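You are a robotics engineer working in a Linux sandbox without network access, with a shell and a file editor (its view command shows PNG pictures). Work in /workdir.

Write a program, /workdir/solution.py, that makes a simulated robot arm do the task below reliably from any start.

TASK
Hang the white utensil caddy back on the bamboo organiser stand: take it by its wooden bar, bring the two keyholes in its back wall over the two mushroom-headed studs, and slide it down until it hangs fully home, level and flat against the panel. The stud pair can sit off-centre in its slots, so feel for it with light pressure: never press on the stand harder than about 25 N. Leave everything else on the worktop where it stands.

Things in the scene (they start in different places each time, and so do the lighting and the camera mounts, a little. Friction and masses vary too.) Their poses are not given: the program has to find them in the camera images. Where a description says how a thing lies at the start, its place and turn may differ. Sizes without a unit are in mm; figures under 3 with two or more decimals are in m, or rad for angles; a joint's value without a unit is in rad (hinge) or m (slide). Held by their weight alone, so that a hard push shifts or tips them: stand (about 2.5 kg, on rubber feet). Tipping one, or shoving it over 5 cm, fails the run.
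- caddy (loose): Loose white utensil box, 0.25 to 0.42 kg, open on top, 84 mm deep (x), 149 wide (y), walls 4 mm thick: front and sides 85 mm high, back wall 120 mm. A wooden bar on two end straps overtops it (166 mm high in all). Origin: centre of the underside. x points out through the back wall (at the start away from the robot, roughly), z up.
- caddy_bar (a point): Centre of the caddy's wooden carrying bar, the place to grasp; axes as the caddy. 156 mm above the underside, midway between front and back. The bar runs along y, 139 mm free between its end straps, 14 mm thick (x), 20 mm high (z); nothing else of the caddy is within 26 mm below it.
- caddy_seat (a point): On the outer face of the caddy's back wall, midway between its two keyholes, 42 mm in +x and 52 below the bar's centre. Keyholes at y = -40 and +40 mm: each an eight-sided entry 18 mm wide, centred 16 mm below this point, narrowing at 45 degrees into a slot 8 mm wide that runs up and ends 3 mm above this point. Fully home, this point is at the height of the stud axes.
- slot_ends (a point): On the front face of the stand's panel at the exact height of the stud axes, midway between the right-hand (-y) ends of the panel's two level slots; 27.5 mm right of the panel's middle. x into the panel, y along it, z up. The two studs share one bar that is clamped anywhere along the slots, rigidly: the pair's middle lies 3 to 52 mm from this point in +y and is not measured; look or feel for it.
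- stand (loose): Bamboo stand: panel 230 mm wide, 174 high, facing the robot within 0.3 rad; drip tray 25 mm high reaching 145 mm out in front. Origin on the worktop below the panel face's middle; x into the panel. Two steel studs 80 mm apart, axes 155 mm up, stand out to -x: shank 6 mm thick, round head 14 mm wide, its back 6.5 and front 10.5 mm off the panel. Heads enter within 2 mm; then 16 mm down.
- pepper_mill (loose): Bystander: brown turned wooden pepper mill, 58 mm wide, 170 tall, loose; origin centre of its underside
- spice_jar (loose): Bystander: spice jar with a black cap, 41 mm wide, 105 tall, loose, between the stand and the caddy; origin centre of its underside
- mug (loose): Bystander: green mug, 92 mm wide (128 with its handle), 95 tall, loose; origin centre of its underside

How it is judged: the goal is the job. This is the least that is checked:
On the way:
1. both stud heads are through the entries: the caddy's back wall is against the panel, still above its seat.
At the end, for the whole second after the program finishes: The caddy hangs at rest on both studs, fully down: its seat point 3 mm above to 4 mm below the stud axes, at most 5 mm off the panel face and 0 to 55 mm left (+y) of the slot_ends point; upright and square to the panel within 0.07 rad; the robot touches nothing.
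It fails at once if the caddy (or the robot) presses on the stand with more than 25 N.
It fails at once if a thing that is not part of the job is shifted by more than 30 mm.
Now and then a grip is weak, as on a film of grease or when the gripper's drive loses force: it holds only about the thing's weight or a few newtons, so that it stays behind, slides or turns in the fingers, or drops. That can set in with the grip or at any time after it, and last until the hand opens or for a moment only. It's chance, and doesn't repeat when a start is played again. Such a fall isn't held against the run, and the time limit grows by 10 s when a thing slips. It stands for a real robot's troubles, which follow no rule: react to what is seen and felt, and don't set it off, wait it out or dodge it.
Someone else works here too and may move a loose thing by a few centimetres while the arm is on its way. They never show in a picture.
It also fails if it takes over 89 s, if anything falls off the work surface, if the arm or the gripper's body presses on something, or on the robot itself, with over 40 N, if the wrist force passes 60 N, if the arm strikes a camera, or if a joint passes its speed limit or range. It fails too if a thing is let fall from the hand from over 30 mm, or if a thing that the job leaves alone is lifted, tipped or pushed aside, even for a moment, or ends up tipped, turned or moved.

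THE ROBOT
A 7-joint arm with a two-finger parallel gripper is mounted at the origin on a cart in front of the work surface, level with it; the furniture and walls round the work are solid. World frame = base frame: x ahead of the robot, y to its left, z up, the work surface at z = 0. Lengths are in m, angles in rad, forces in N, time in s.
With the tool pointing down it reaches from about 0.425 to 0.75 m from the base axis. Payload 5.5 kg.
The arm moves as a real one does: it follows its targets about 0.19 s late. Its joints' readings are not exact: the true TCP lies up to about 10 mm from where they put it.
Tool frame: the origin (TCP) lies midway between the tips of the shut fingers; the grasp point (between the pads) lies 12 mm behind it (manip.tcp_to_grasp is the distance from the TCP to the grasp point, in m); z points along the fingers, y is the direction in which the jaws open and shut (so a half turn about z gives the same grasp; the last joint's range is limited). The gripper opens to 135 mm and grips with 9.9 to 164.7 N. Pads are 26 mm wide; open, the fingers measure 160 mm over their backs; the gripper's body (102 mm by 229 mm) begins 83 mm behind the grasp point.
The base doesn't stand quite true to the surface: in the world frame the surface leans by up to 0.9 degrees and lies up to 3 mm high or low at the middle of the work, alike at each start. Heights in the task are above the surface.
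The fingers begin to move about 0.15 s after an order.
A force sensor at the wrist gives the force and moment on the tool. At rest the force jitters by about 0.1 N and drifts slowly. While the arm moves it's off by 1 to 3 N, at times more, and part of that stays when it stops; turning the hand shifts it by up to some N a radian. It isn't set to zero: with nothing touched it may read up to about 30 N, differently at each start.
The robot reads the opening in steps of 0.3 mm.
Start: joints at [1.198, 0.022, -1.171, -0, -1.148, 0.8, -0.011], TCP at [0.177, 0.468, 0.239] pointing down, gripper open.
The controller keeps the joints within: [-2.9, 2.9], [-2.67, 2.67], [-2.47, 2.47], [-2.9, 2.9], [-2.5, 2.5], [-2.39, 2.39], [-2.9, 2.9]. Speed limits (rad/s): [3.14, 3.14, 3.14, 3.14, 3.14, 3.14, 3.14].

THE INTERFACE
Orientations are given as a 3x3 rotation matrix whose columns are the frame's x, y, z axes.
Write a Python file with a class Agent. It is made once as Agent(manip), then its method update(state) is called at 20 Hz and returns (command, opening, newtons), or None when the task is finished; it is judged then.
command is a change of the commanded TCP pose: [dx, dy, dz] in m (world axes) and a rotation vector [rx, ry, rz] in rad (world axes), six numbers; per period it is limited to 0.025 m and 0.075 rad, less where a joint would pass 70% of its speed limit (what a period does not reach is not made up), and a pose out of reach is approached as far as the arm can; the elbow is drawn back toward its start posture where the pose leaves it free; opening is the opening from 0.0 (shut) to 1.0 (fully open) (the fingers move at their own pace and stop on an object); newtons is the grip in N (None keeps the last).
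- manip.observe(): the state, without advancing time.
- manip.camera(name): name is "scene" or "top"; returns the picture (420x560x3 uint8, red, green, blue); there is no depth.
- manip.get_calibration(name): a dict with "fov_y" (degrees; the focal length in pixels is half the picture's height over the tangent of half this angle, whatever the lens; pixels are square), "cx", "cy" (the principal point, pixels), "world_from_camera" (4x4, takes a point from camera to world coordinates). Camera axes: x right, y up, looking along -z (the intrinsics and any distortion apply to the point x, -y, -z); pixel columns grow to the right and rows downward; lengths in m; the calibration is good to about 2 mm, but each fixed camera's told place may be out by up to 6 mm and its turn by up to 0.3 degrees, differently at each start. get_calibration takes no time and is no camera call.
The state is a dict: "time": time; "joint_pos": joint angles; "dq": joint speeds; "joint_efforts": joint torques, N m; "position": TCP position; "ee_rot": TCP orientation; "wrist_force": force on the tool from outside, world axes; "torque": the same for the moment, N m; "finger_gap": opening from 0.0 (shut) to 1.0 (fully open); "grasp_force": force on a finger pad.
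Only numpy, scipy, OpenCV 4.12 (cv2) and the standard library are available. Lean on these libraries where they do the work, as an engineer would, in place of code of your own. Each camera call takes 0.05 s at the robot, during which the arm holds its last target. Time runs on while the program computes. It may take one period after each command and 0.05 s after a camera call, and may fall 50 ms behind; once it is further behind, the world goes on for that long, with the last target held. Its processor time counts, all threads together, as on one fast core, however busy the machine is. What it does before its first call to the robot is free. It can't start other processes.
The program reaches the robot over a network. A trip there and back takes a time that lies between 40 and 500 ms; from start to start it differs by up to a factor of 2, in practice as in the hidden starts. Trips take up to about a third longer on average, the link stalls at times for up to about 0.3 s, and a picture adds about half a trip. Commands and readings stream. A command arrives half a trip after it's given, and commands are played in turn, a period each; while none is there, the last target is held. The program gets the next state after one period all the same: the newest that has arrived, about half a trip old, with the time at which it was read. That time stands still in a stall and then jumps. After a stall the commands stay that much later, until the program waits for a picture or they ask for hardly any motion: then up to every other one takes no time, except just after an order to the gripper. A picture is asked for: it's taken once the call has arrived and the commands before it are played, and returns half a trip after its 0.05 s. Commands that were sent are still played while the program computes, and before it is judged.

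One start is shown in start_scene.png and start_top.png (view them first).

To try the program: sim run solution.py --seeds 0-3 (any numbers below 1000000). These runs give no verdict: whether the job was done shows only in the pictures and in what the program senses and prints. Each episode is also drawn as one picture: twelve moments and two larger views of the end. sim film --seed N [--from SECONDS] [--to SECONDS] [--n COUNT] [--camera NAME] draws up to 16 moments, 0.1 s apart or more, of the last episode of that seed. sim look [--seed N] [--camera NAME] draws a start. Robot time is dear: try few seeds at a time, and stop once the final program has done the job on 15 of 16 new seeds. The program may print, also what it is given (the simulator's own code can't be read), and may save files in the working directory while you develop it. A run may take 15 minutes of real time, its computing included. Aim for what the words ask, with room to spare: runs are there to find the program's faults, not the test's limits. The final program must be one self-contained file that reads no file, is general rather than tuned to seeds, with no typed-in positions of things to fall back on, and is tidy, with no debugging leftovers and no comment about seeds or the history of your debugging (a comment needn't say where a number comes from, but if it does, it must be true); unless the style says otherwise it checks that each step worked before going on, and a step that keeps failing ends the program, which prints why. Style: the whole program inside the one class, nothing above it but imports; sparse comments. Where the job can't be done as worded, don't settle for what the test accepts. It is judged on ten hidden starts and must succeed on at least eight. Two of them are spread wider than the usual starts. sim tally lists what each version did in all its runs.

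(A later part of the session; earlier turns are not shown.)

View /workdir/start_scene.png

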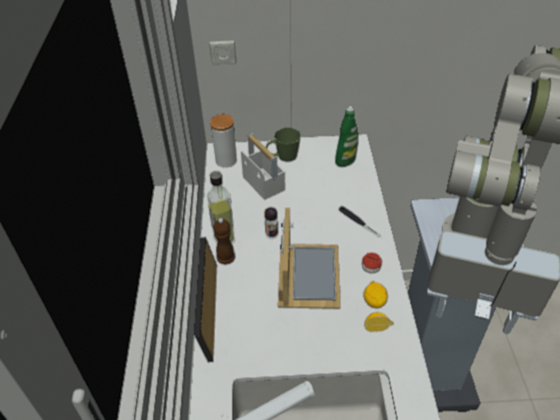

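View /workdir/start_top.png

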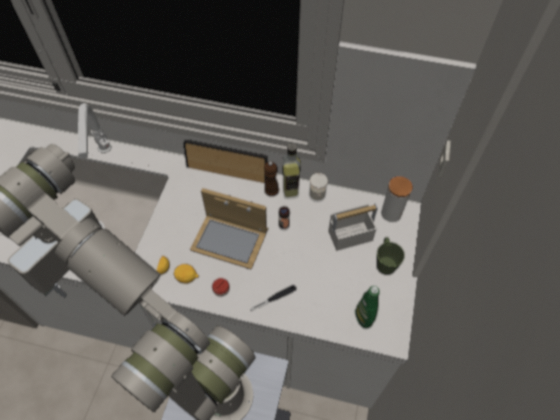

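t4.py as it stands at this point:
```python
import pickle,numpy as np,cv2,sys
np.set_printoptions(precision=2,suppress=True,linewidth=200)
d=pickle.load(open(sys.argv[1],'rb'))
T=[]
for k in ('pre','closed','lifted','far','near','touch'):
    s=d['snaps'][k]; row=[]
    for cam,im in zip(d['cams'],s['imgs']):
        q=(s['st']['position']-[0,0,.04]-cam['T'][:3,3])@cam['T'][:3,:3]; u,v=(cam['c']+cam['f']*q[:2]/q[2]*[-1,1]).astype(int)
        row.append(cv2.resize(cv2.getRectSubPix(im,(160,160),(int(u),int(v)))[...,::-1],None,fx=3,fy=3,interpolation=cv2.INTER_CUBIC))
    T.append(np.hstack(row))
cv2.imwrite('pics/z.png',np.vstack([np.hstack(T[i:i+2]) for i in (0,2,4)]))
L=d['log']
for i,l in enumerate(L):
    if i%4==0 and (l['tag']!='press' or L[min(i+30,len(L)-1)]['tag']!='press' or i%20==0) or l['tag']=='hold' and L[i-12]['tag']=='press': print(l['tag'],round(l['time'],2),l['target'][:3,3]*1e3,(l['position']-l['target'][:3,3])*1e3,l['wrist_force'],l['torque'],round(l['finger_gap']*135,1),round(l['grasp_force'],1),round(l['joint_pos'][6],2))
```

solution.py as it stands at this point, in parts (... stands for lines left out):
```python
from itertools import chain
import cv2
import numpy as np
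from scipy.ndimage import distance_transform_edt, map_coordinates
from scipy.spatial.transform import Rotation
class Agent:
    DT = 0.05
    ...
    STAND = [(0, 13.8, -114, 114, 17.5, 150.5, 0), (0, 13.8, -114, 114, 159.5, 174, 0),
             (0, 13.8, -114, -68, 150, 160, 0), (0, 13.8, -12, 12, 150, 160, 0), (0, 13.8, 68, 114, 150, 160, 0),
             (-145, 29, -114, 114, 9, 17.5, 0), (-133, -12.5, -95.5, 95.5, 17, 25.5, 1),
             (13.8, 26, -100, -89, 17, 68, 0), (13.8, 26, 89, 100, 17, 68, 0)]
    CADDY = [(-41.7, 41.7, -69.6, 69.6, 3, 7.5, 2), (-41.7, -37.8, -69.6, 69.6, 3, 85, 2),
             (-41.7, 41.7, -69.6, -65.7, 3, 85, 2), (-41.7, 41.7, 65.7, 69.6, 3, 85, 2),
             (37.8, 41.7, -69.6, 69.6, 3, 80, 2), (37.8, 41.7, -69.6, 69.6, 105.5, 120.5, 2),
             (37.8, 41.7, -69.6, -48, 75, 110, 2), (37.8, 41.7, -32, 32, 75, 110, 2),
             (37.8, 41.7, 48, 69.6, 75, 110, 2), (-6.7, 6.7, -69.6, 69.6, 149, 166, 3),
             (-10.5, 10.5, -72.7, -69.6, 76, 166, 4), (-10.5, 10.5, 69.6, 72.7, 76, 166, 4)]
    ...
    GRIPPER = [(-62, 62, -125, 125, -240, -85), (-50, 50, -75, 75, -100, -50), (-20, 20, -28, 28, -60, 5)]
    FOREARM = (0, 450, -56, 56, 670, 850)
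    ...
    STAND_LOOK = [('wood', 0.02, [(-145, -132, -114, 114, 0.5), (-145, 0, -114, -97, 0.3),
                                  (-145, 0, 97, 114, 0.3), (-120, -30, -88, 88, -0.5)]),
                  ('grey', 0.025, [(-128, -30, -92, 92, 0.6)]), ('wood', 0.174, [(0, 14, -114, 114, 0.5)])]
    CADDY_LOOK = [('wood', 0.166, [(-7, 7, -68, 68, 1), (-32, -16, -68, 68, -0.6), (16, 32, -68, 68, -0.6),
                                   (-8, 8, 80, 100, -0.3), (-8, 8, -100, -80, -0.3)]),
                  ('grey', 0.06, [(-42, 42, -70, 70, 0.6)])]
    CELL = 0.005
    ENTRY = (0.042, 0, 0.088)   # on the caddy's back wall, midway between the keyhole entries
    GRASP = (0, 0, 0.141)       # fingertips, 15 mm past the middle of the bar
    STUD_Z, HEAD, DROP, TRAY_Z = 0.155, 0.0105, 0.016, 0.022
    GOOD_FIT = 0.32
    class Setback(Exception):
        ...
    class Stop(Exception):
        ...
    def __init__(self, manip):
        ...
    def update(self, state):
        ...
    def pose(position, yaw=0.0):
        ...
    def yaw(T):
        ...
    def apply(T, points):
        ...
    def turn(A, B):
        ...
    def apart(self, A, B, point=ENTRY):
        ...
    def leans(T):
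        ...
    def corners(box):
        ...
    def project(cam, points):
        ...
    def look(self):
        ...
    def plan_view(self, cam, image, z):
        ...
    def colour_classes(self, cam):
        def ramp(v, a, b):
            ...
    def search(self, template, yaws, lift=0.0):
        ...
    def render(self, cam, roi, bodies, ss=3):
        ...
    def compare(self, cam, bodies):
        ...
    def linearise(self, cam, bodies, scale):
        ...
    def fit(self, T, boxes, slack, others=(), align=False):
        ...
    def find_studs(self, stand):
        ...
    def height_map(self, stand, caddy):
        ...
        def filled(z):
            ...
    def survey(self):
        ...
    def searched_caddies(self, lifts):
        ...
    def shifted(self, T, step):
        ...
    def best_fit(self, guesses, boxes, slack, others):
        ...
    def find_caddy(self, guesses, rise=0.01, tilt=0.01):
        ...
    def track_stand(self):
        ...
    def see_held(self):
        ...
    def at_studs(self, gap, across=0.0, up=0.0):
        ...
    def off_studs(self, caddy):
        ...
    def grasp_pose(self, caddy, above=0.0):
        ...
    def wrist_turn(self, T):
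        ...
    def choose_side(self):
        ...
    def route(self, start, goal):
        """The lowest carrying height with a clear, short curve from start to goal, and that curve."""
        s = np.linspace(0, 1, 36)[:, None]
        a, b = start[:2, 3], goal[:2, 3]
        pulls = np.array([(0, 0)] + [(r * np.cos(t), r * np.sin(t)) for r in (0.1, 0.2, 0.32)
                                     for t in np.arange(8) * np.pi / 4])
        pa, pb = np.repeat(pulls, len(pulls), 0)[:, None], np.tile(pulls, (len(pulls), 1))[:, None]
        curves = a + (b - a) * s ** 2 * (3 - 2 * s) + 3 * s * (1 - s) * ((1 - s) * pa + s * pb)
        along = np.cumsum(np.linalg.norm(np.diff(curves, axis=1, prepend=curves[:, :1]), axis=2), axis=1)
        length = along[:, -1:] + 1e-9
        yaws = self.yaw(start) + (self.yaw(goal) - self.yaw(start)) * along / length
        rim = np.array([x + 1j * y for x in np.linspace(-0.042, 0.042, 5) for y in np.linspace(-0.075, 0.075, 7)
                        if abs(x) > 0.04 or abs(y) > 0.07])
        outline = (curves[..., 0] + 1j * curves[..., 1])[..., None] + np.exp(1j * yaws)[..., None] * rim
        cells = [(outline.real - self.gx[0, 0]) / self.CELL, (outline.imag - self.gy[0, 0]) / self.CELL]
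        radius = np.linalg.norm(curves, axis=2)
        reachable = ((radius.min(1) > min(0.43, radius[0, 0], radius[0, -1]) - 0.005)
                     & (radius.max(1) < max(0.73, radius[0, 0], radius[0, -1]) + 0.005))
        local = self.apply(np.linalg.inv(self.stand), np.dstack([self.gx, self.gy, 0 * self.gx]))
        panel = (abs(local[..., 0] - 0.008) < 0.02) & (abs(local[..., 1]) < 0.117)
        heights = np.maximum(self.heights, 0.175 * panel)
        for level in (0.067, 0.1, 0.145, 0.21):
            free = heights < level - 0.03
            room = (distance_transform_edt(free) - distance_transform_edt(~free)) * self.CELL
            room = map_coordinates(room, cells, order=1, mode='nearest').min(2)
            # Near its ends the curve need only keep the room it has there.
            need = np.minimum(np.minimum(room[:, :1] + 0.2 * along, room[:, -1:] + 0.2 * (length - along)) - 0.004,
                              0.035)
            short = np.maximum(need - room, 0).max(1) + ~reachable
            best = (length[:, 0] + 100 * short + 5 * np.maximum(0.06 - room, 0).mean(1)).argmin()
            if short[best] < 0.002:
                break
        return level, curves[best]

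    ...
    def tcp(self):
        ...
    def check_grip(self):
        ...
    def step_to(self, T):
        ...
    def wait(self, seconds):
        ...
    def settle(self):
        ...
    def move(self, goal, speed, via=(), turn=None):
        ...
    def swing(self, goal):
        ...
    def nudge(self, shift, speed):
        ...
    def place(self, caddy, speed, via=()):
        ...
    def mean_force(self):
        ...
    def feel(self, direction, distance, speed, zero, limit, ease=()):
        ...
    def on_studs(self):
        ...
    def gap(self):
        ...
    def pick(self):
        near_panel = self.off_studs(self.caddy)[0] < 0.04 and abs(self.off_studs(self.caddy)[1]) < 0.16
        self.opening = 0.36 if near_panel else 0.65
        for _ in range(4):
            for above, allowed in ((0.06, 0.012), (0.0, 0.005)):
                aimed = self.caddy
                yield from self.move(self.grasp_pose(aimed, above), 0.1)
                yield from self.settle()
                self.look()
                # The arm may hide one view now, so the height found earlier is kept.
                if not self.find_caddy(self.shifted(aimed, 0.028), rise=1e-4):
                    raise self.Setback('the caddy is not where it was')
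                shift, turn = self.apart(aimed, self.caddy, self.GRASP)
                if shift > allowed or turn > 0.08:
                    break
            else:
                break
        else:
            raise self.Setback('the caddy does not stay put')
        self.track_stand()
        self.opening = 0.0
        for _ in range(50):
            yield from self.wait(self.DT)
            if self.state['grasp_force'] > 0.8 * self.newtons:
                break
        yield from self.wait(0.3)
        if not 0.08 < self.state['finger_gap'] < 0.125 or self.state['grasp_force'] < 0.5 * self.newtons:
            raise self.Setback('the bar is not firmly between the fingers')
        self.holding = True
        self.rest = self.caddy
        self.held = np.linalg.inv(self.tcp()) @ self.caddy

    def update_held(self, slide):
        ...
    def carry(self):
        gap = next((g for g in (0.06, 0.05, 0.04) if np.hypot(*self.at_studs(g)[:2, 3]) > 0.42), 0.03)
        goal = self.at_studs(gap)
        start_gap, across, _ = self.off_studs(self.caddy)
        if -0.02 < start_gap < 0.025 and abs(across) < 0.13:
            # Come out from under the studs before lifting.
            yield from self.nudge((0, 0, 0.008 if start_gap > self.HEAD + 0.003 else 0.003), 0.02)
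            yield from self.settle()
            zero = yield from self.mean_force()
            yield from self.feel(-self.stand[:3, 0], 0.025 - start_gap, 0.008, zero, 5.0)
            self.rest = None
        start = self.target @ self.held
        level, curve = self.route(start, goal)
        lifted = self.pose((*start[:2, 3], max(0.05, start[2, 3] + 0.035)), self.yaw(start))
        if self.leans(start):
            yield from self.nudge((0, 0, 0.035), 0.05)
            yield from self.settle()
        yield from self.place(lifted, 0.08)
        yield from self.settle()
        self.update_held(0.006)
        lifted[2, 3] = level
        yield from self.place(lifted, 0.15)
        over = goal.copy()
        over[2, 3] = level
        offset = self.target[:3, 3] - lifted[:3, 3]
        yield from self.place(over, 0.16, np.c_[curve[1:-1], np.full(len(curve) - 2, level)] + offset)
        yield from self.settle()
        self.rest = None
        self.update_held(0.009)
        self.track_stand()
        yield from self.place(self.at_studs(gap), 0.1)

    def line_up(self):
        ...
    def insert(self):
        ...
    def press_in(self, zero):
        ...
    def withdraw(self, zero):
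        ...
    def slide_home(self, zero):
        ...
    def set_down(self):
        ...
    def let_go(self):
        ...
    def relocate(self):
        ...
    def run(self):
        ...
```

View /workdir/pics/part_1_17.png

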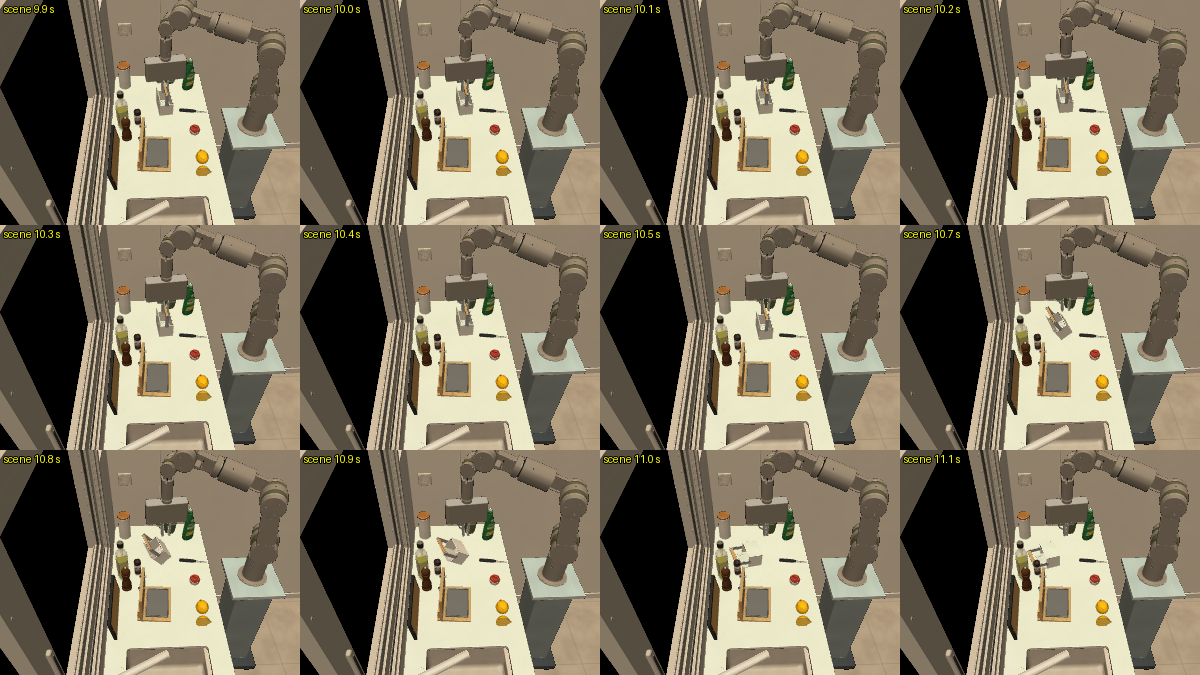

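```bash
cd /workdir; python3 - <<'E'
s=open('solution.py').read()
def rep(a,b):
    global s
    assert s.count(a)==1,(s.count(a),a)
    s=s.replace(a,b)
rep("for level in (0.067, 0.1, 0.145, 0.21):","for level in (0.047, 0.067, 0.1, 0.145, 0.21):")
rep("max(0.05, start[2, 3] + 0.035)","max(0.03, start[2, 3] + 0.025)")
rep("""        lifted = self.pose((*start[:2, 3], max(0.03, start[2, 3] + 0.025)), self.yaw(start))
        if self.leans(start):
            yield from self.nudge((0, 0, 0.035), 0.05)
""","""        lifted = self.pose((*start[:2, 3], start[2, 3] + 0.03), self.yaw(start))
        if self.leans(start):
            lifted[2, 3] = max(lifted[2, 3], 0.05)
            yield from self.nudge((0, 0, 0.03), 0.05)
""")
rep("""        yield from self.wait(0.3)
        if not 0.08""","""        yield from self.nudge((0, 0, 0.0015), 0.01)
        yield from self.wait(0.1)
        if not 0.08""")
open('solution.py','w').write(s)
E
export OMP_NUM_THREADS=1 OPENBLAS_NUM_THREADS=1; python3 t6.py | cut -c1-50; sim run solution.py --seeds 100-107 | grep -v -e printed: -e drawn
```

View /workdir/pics/h.png

```text
0.64 0.75 0.64 data/s00.pkl 0.1 0.06 0.1 1 [np.flo
0.60 0.73 0.60 data/s01.pkl 0.047 0.06 0.04 -1 [np
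0.56 0.74 0.56 data/s02.pkl 0.047 0.06 0.04 -1 [np
0.60 0.72 0.60 data/s03.pkl 0.047 0.06 0.08 -1 [np
0.54 0.48 0.54 data/s04.pkl 0.047 0.06 0.04 -1 [np
0.47 0.62 0.46 data/s05.pkl 0.21 0.03 0.21 -1 [np.
0.58 0.76 0.58 data/s06.pkl 0.047 0.06 0.04 1 [np.
0.63 0.55 0.63 data/s07.pkl 0.047 0.06 0.04 -1 [np
0.49 0.67 0.49 data/s08.pkl 0.047 0.06 0.04 1 [np.
0.46 0.76 0.51 data/s09.pkl 0.21 0.06 0.13 1 [np.f
0.61 0.72 0.61 data/s10.pkl 0.047 0.06 0.04 -1 [np
0.64 0.73 0.65 data/s11.pkl 0.047 0.06 0.04 -1 [np
0.52 0.75 0.52 data/s12.pkl 0.1 0.06 0.11 -1 [np.f
0.60 0.72 0.60 data/s13.pkl 0.047 0.06 0.04 -1 [np
seed 100: ran (34.4 s, 2.52 s of it while the program computed)
  peaks (forces smoothed over 0.04 s; joint_speed as a share of its limit): {'wrist_N': 5.06, 'joint_speed': 0.31}
    The caddy hangs home.
seed 101: ran (36.48 s, 2.83 s of it while the program computed)
  peaks (forces smoothed over 0.04 s; joint_speed as a share of its limit): {'wrist_N': 5.16, 'joint_speed': 0.24}
    The caddy hangs home.
seed 102: ran (37.19 s, 2.74 s of it while the program computed)
  peaks (forces smoothed over 0.04 s; joint_speed as a share of its limit): {'wrist_N': 5.08, 'joint_speed': 0.29}; upsets: ['caddy was moved 26 mm at 4.5 s']
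    The caddy hangs home.
seed 103: ran (35.55 s, 2.03 s of it while the program computed)
  peaks (forces smoothed over 0.04 s; joint_speed as a share of its limit): {'wrist_N': 4.74, 'joint_speed': 0.23}; upsets: ['caddy was moved 18 mm at 4.3 s']
    The caddy hangs home.
seed 104: ran (36.37 s, 2.25 s of it while the program computed)
  peaks (forces smoothed over 0.04 s; joint_speed as a share of its limit): {'wrist_N': 5.41, 'joint_speed': 0.32}
    The caddy hangs home.
seed 105: ran (35.87 s, 3.13 s of it while the program computed)
  peaks (forces smoothed over 0.04 s; joint_speed as a share of its limit): {'wrist_N': 4.26, 'joint_speed': 0.25}; upsets: ['caddy was moved 29 mm at 5.7 s']
    The caddy hangs home.
seed 106: ran (33.92 s, 2.47 s of it while the program computed)
  peaks (forces smoothed over 0.04 s; joint_speed as a share of its limit): {'wrist_N': 3.8, 'joint_speed': 0.23}
    The caddy hangs home.
seed 107: ran (33.2 s, 1.91 s of it while the program computed)
  peaks (forces smoothed over 0.04 s; joint_speed as a share of its limit): {'wrist_N': 4.29, 'joint_speed': 0.24}
    The caddy hangs home.
8 run
```

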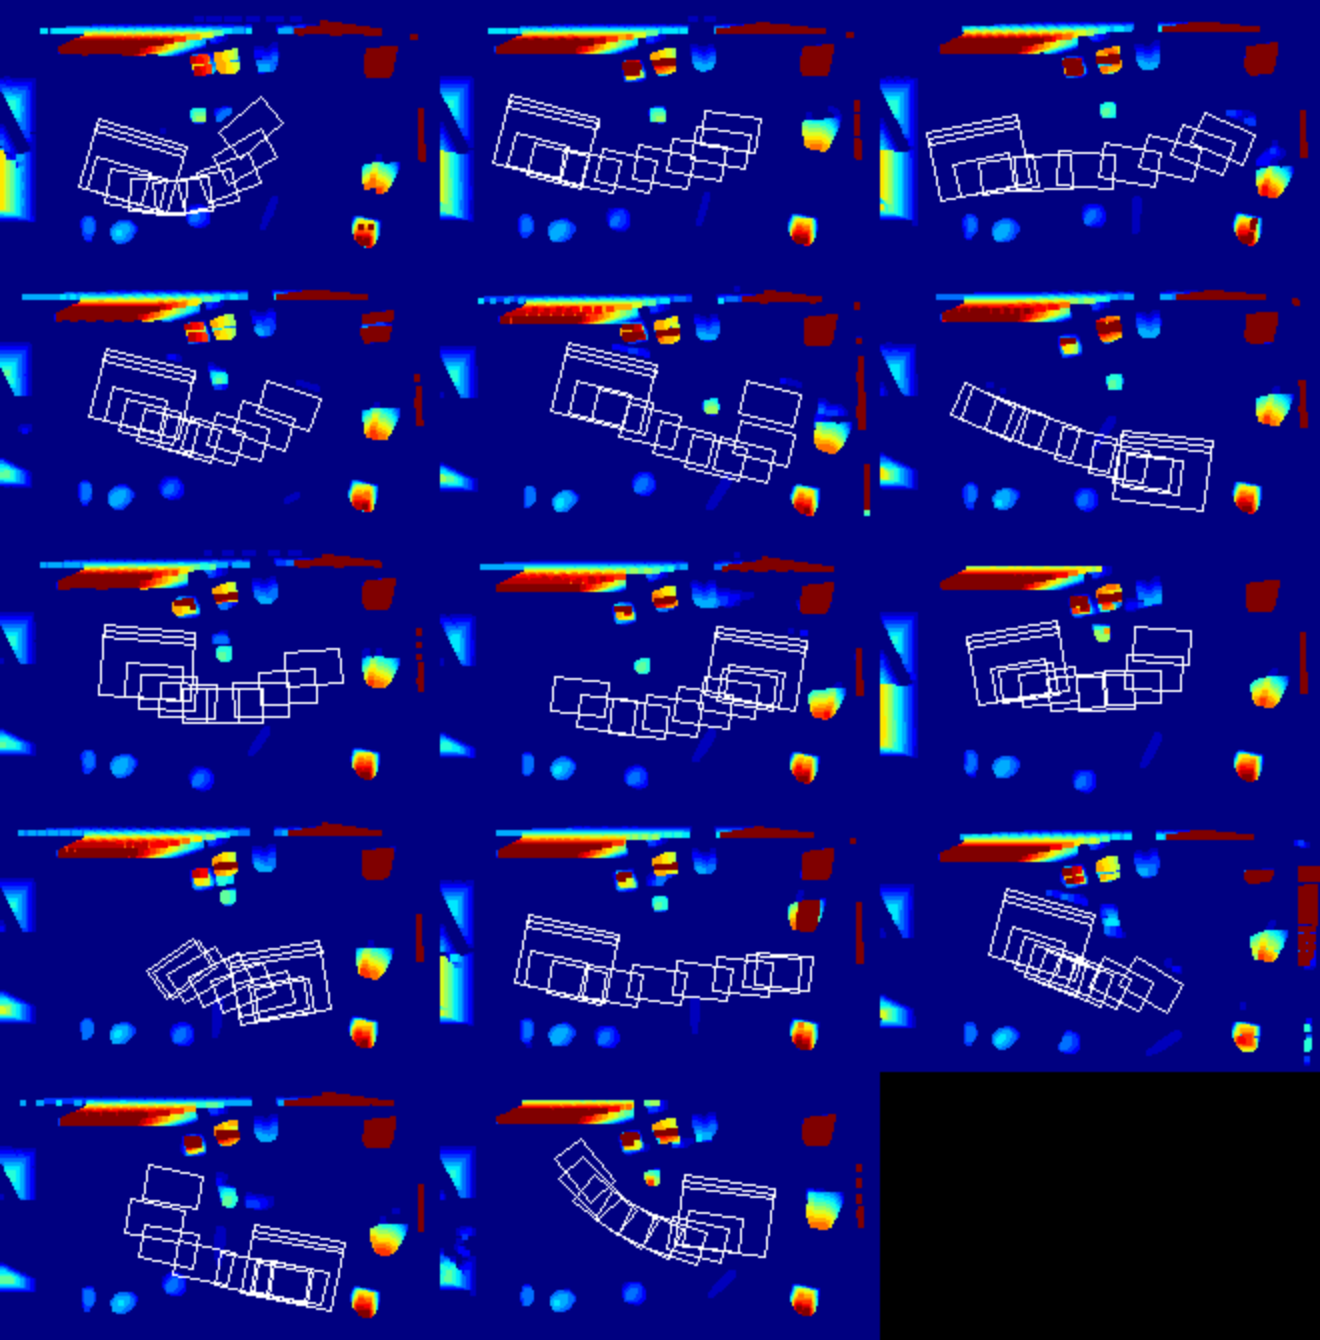

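```bash
cd /workdir; sim run solution.py --seeds 108-115 | grep -v -e printed: -e drawn; sim tally | tail -5; python3 - <<'E'
import cv2,glob,numpy as np,os
T=[]
for s in range(100,116):
    f=max(glob.glob('pics/film_*_%d.png'%s),key=os.path.getmtime); im=cv2.imread(f)
    T.append(cv2.putText(cv2.resize(im[800:1080,800:1060],None,fx=1.7,fy=1.7,interpolation=cv2.INTER_CUBIC),str(s),(5,25),0,.9,(0,0,255),2))
cv2.imwrite('pics/z.png',np.vstack([np.hstack(T[i:i+4]) for i in range(0,16,4)]))
E
```

View /workdir/pics/z.png

```text
seed 108: ran (35.91 s, 1.73 s of it while the program computed)
  peaks (forces smoothed over 0.04 s; joint_speed as a share of its limit): {'wrist_N': 5.03, 'joint_speed': 0.25}; upsets: ['caddy was moved 27 mm at 5.0 s']
    The caddy hangs home.
seed 109: ran (34.26 s, 2.87 s of it while the program computed)
  peaks (forces smoothed over 0.04 s; joint_speed as a share of its limit): {'wrist_N': 5.03, 'joint_speed': 0.3}
    The caddy hangs home.
seed 110: ran (36.44 s, 3.08 s of it while the program computed)
  peaks (forces smoothed over 0.04 s; joint_speed as a share of its limit): {'wrist_N': 4.62, 'joint_speed': 0.25}
    The caddy hangs home.
seed 111: ran (37.48 s, 3.03 s of it while the program computed)
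  peaks (forces smoothed over 0.04 s; joint_speed as a share of its limit): {'wrist_N': 5.03, 'joint_speed': 0.27}
    The caddy hangs home.
seed 112: ran (35.65 s, 2.27 s of it while the program computed)
  peaks (forces smoothed over 0.04 s; joint_speed as a share of its limit): {'wrist_N': 4.96, 'joint_speed': 0.26}
    The caddy hangs home.
seed 113: ran (35.29 s, 2.6 s of it while the program computed)
  peaks (forces smoothed over 0.04 s; joint_speed as a share of its limit): {'wrist_N': 5.11, 'joint_speed': 0.25}
    The caddy hangs home.
seed 114: ran (34.27 s, 2.12 s of it while the program computed)
  peaks (forces smoothed over 0.04 s; joint_speed as a share of its limit): {'wrist_N': 5.45, 'joint_speed': 0.25}
    The caddy hangs home.
seed 115: ran (35.24 s, 3.26 s of it while the program computed)
  peaks (forces smoothed over 0.04 s; joint_speed as a share of its limit): {'wrist_N': 4.37, 'joint_speed': 0.3}
    The caddy hangs home.
8 run
version 7, ex.py: 4 runs, on seeds 1,11,15,17; peak wrist force 22 N, highest fall 24 mm, largest shift of a thing to be left alone 1 mm
version 8, ex.py: 4 runs, on seeds 1,3,5,15; peak wrist force 14 N, highest fall 176 mm, largest shift of a thing to be left alone 1 mm
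version 9, ex.py: 3 runs, on seeds 3,6,11; peak wrist force 5 N, highest fall 30 mm, largest shift of a thing to be left alone 1 mm
version 10, ex.py: 3 runs, on seeds 1,3,17; peak wrist force 14 N, highest fall 20 mm, largest shift of a thing to be left alone 4 mm
version 11, solution.py as it stands: 16 runs, on seeds 100-115; peak wrist force 6 N, highest fall 0 mm, largest shift of a thing to be left alone 1 mm
```

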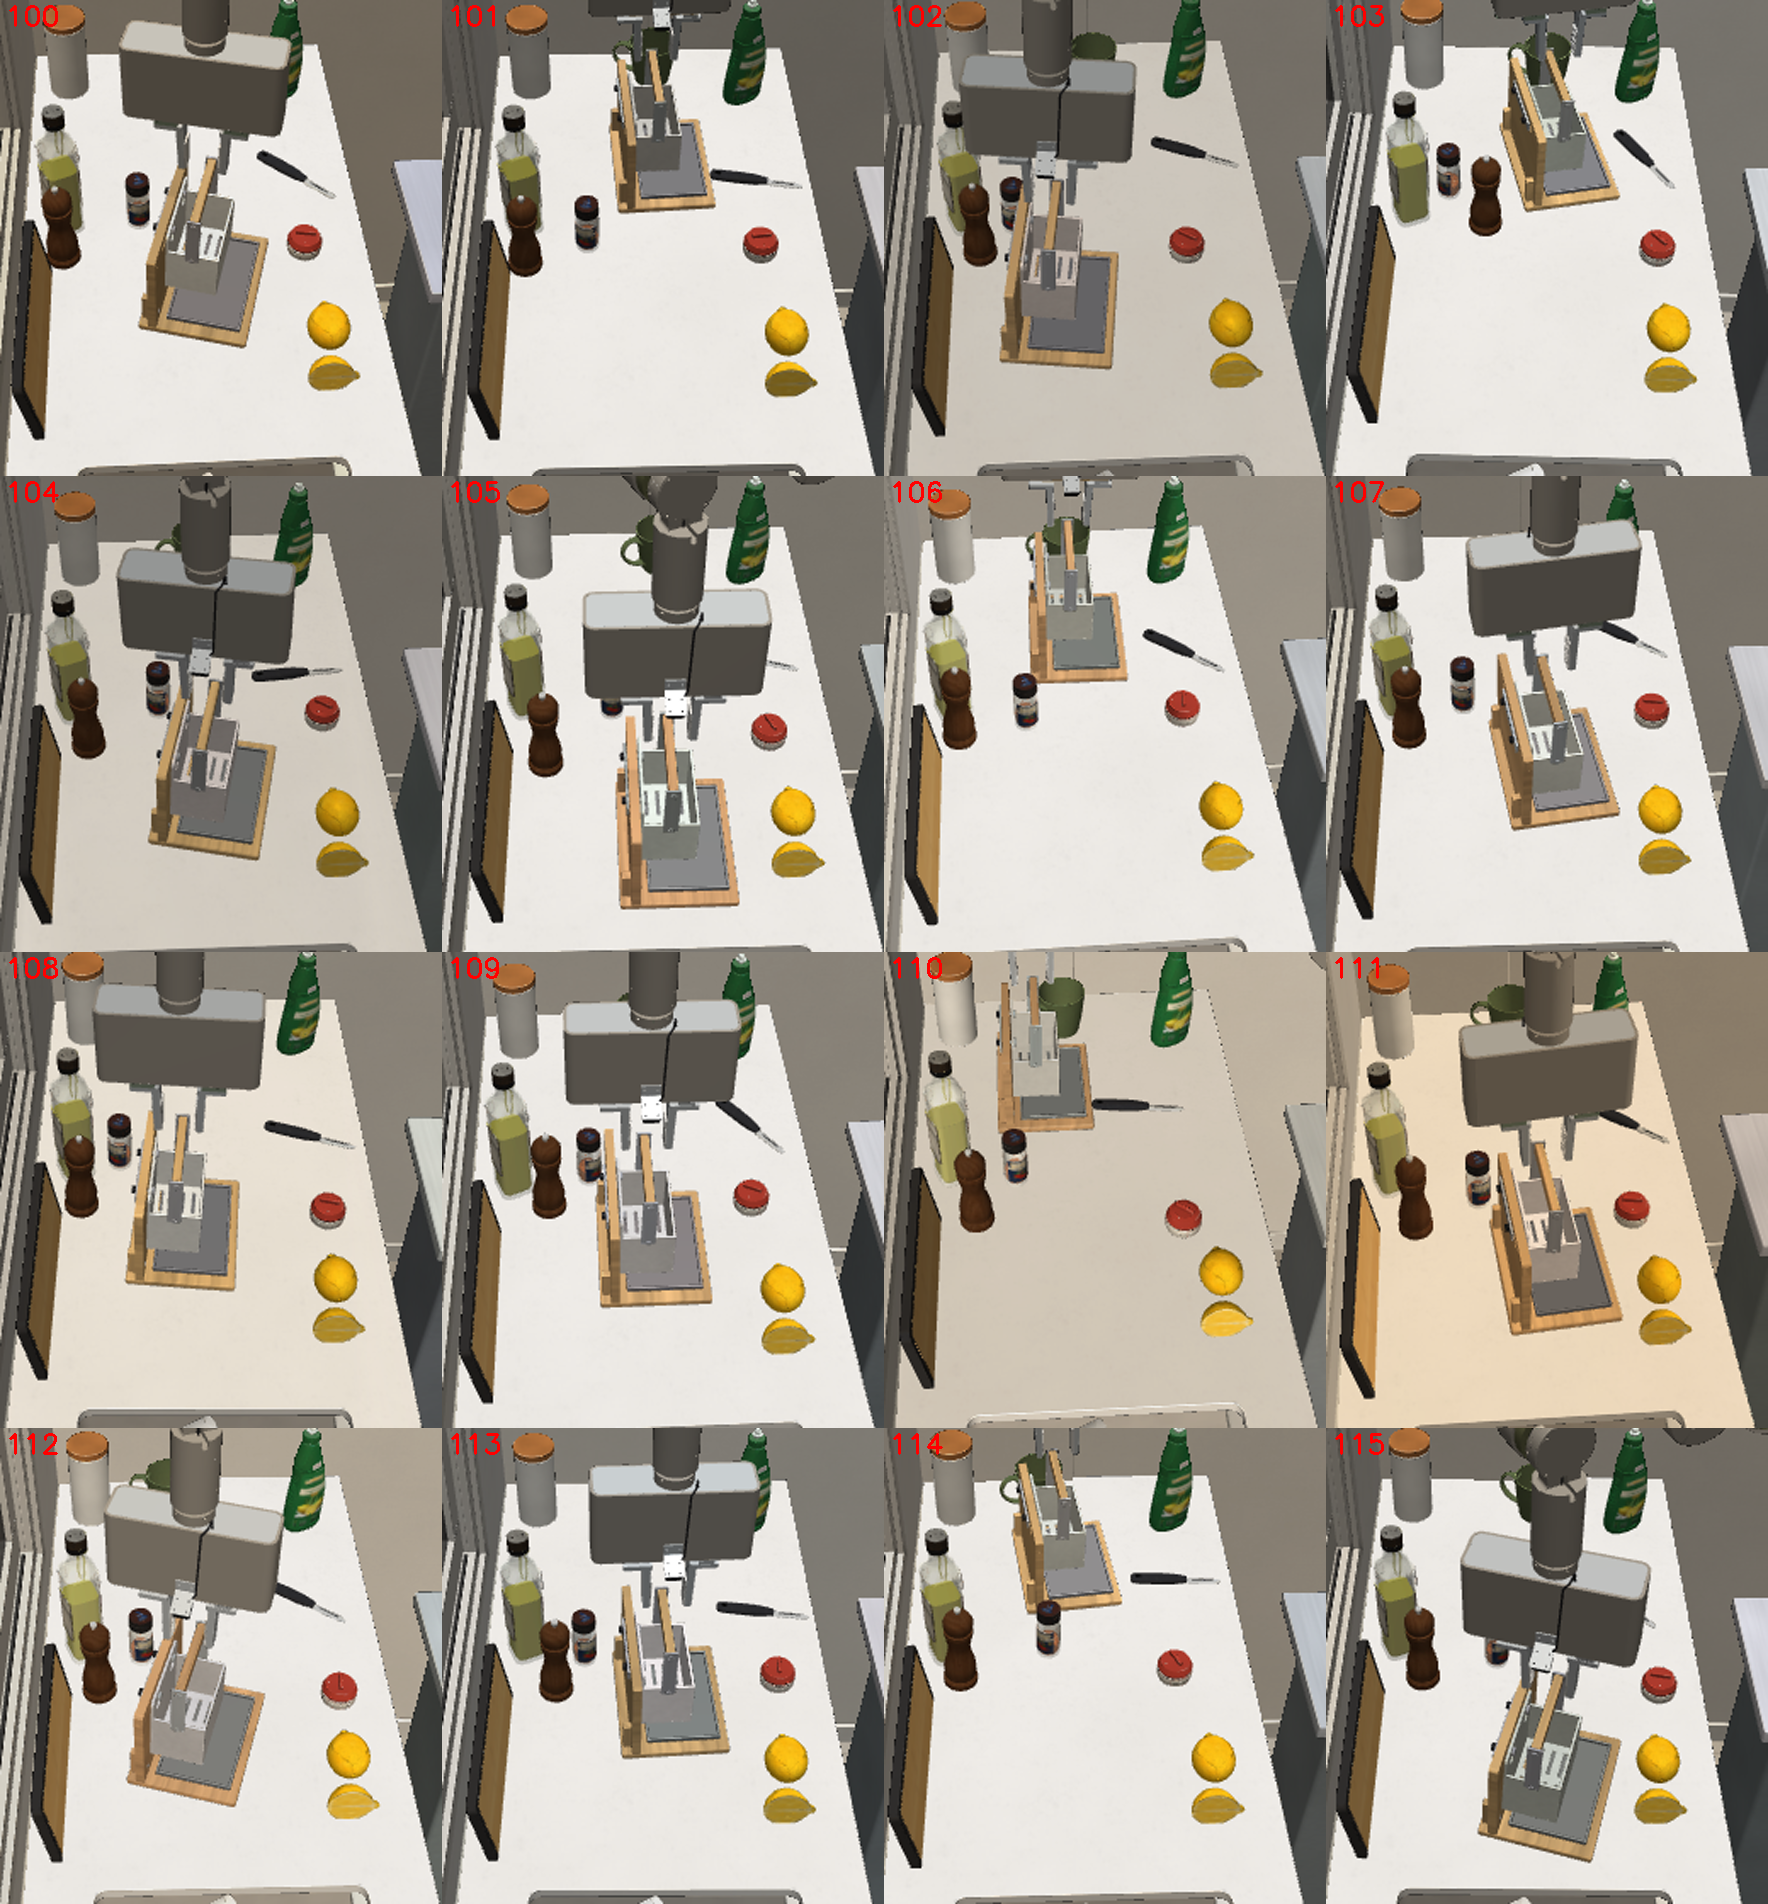

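```bash
cd /workdir; sed -n 1,70p solution.py; grep -n -i -E "seed|debug|pickle|open\(|#" solution.py; wc -l solution.py; mkdir -p dev; mv t?.py ex.py grab.py vis.py *.txt o0 o1 poses.pkl data dev/; rm -rf __pycache__; ls
```

```text
from itertools import chain

import cv2
import numpy as np
from scipy.ndimage import distance_transform_edt, map_coordinates
from scipy.spatial.transform import Rotation


class Agent:
    DT = 0.05
    # Models are boxes (x0, x1, y0, y1, z0, z1, material) in mm, sized from the task text and from pictures.
    STAND = [(0, 13.8, -114, 114, 17.5, 150.5, 0), (0, 13.8, -114, 114, 159.5, 174, 0),
             (0, 13.8, -114, -68, 150, 160, 0), (0, 13.8, -12, 12, 150, 160, 0), (0, 13.8, 68, 114, 150, 160, 0),
             (-145, 29, -114, 114, 9, 17.5, 0), (-133, -12.5, -95.5, 95.5, 17, 25.5, 1),
             (13.8, 26, -100, -89, 17, 68, 0), (13.8, 26, 89, 100, 17, 68, 0)]
    CADDY = [(-41.7, 41.7, -69.6, 69.6, 3, 7.5, 2), (-41.7, -37.8, -69.6, 69.6, 3, 85, 2),
             (-41.7, 41.7, -69.6, -65.7, 3, 85, 2), (-41.7, 41.7, 65.7, 69.6, 3, 85, 2),
             (37.8, 41.7, -69.6, 69.6, 3, 80, 2), (37.8, 41.7, -69.6, 69.6, 105.5, 120.5, 2),
             (37.8, 41.7, -69.6, -48, 75, 110, 2), (37.8, 41.7, -32, 32, 75, 110, 2),
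             (37.8, 41.7, 48, 69.6, 75, 110, 2), (-6.7, 6.7, -69.6, 69.6, 149, 166, 3),
             (-10.5, 10.5, -72.7, -69.6, 76, 166, 4), (-10.5, 10.5, 69.6, 72.7, 76, 166, 4)]
    # What the robot hides: gripper boxes in the tool frame, the forearm in the frame of the first joint.
    GRIPPER = [(-62, 62, -125, 125, -240, -85), (-50, 50, -75, 75, -100, -50), (-20, 20, -28, 28, -60, 5)]
    FOREARM = (0, 450, -56, 56, 670, 850)
    # Search templates: (colour class, height in m, weighted rectangles in mm).
    STAND_LOOK = [('wood', 0.02, [(-145, -132, -114, 114, 0.5), (-145, 0, -114, -97, 0.3),
                                  (-145, 0, 97, 114, 0.3), (-120, -30, -88, 88, -0.5)]),
                  ('grey', 0.025, [(-128, -30, -92, 92, 0.6)]), ('wood', 0.174, [(0, 14, -114, 114, 0.5)])]
    CADDY_LOOK = [('wood', 0.166, [(-7, 7, -68, 68, 1), (-32, -16, -68, 68, -0.6), (16, 32, -68, 68, -0.6),
                                   (-8, 8, 80, 100, -0.3), (-8, 8, -100, -80, -0.3)]),
                  ('grey', 0.06, [(-42, 42, -70, 70, 0.6)])]
    CELL = 0.005
    ENTRY = (0.042, 0, 0.088)   # on the caddy's back wall, midway between the keyhole entries
    GRASP = (0, 0, 0.141)       # fingertips, 15 mm past the middle of the bar
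    STUD_Z, HEAD, DROP, TRAY_Z = 0.155, 0.0105, 0.016, 0.022
    GOOD_FIT = 0.32

    class Setback(Exception):
        """A step did not work; the job is taken up again from a fresh look."""

    class Stop(Exception):
        """The job cannot go on."""

    def __init__(self, manip):
        cv2.setNumThreads(1)
        self.manip = manip
        self.gx, self.gy = np.meshgrid(np.arange(0.25, 0.92, self.CELL), np.arange(-0.55, 0.55, self.CELL),
                                       indexing='ij')
        self.cams = []
        for name, blur in (('scene', 0.67), ('top', 1.0)):
            cal = manip.get_calibration(name)
            self.cams.append(dict(name=name, blur=blur, T=np.array(cal['world_from_camera'], float),
                                  f=210 / np.tan(np.radians(cal['fov_y']) / 2), c=np.array([cal['cx'], cal['cy']])))
        self.opening, self.newtons = 1.0, 60.0
        self.holding = False
        self.state = self.target = self.side = self.heights = None
        self.stand = self.studs = self.caddy = self.held = self.rest = None
        self.regrips = 0
        self.deadline = 86
        self.bias = np.zeros(3)
        self.script = self.run()

    def update(self, state):
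        self.state = state
        try:
            return next(self.script), self.opening, self.newtons
        except self.Stop as reason:
            print('Stopped:', reason)
        except StopIteration:
            pass
11:    # Models are boxes (x0, x1, y0, y1, z0, z1, material) in mm, sized from the task text and from pictures.
22:    # What the robot hides: gripper boxes in the tool frame, the forearm in the frame of the first joint.
25:    # Search templates: (colour class, height in m, weighted rectangles in mm).
33:    ENTRY = (0.042, 0, 0.088)   # on the caddy's back wall, midway between the keyhole entries
34:    GRASP = (0, 0, 0.141)       # fingertips, 15 mm past the middle of the bar
73:    # Geometry
110:    # Vision
372:    # Planning
430:            # Near its ends the curve need only keep the room it has there.
439:    # Motion
538:    # The job
556:                # The arm may hide one view now, so the height found earlier is kept.
589:        # The pads centre the bar, so an offset along the jaws is the arm's own error.
597:            # Come out from under the studs before lifting.
638:        # The side camera judges worst along its line of sight, so that way is tried first.
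667:            # A head is rubbing on the rim of its entry.
691:                # The shanks are on the slopes that lead into the slots.
695:                # The wall is resting on the heads: it has to go closer to the panel.
744:        # The forearm hides the worktop a little to its left from the top camera, so it swings past to the left.
787 solution.py
dev
pics
solution.py
start_scene.png
start_top.png
```

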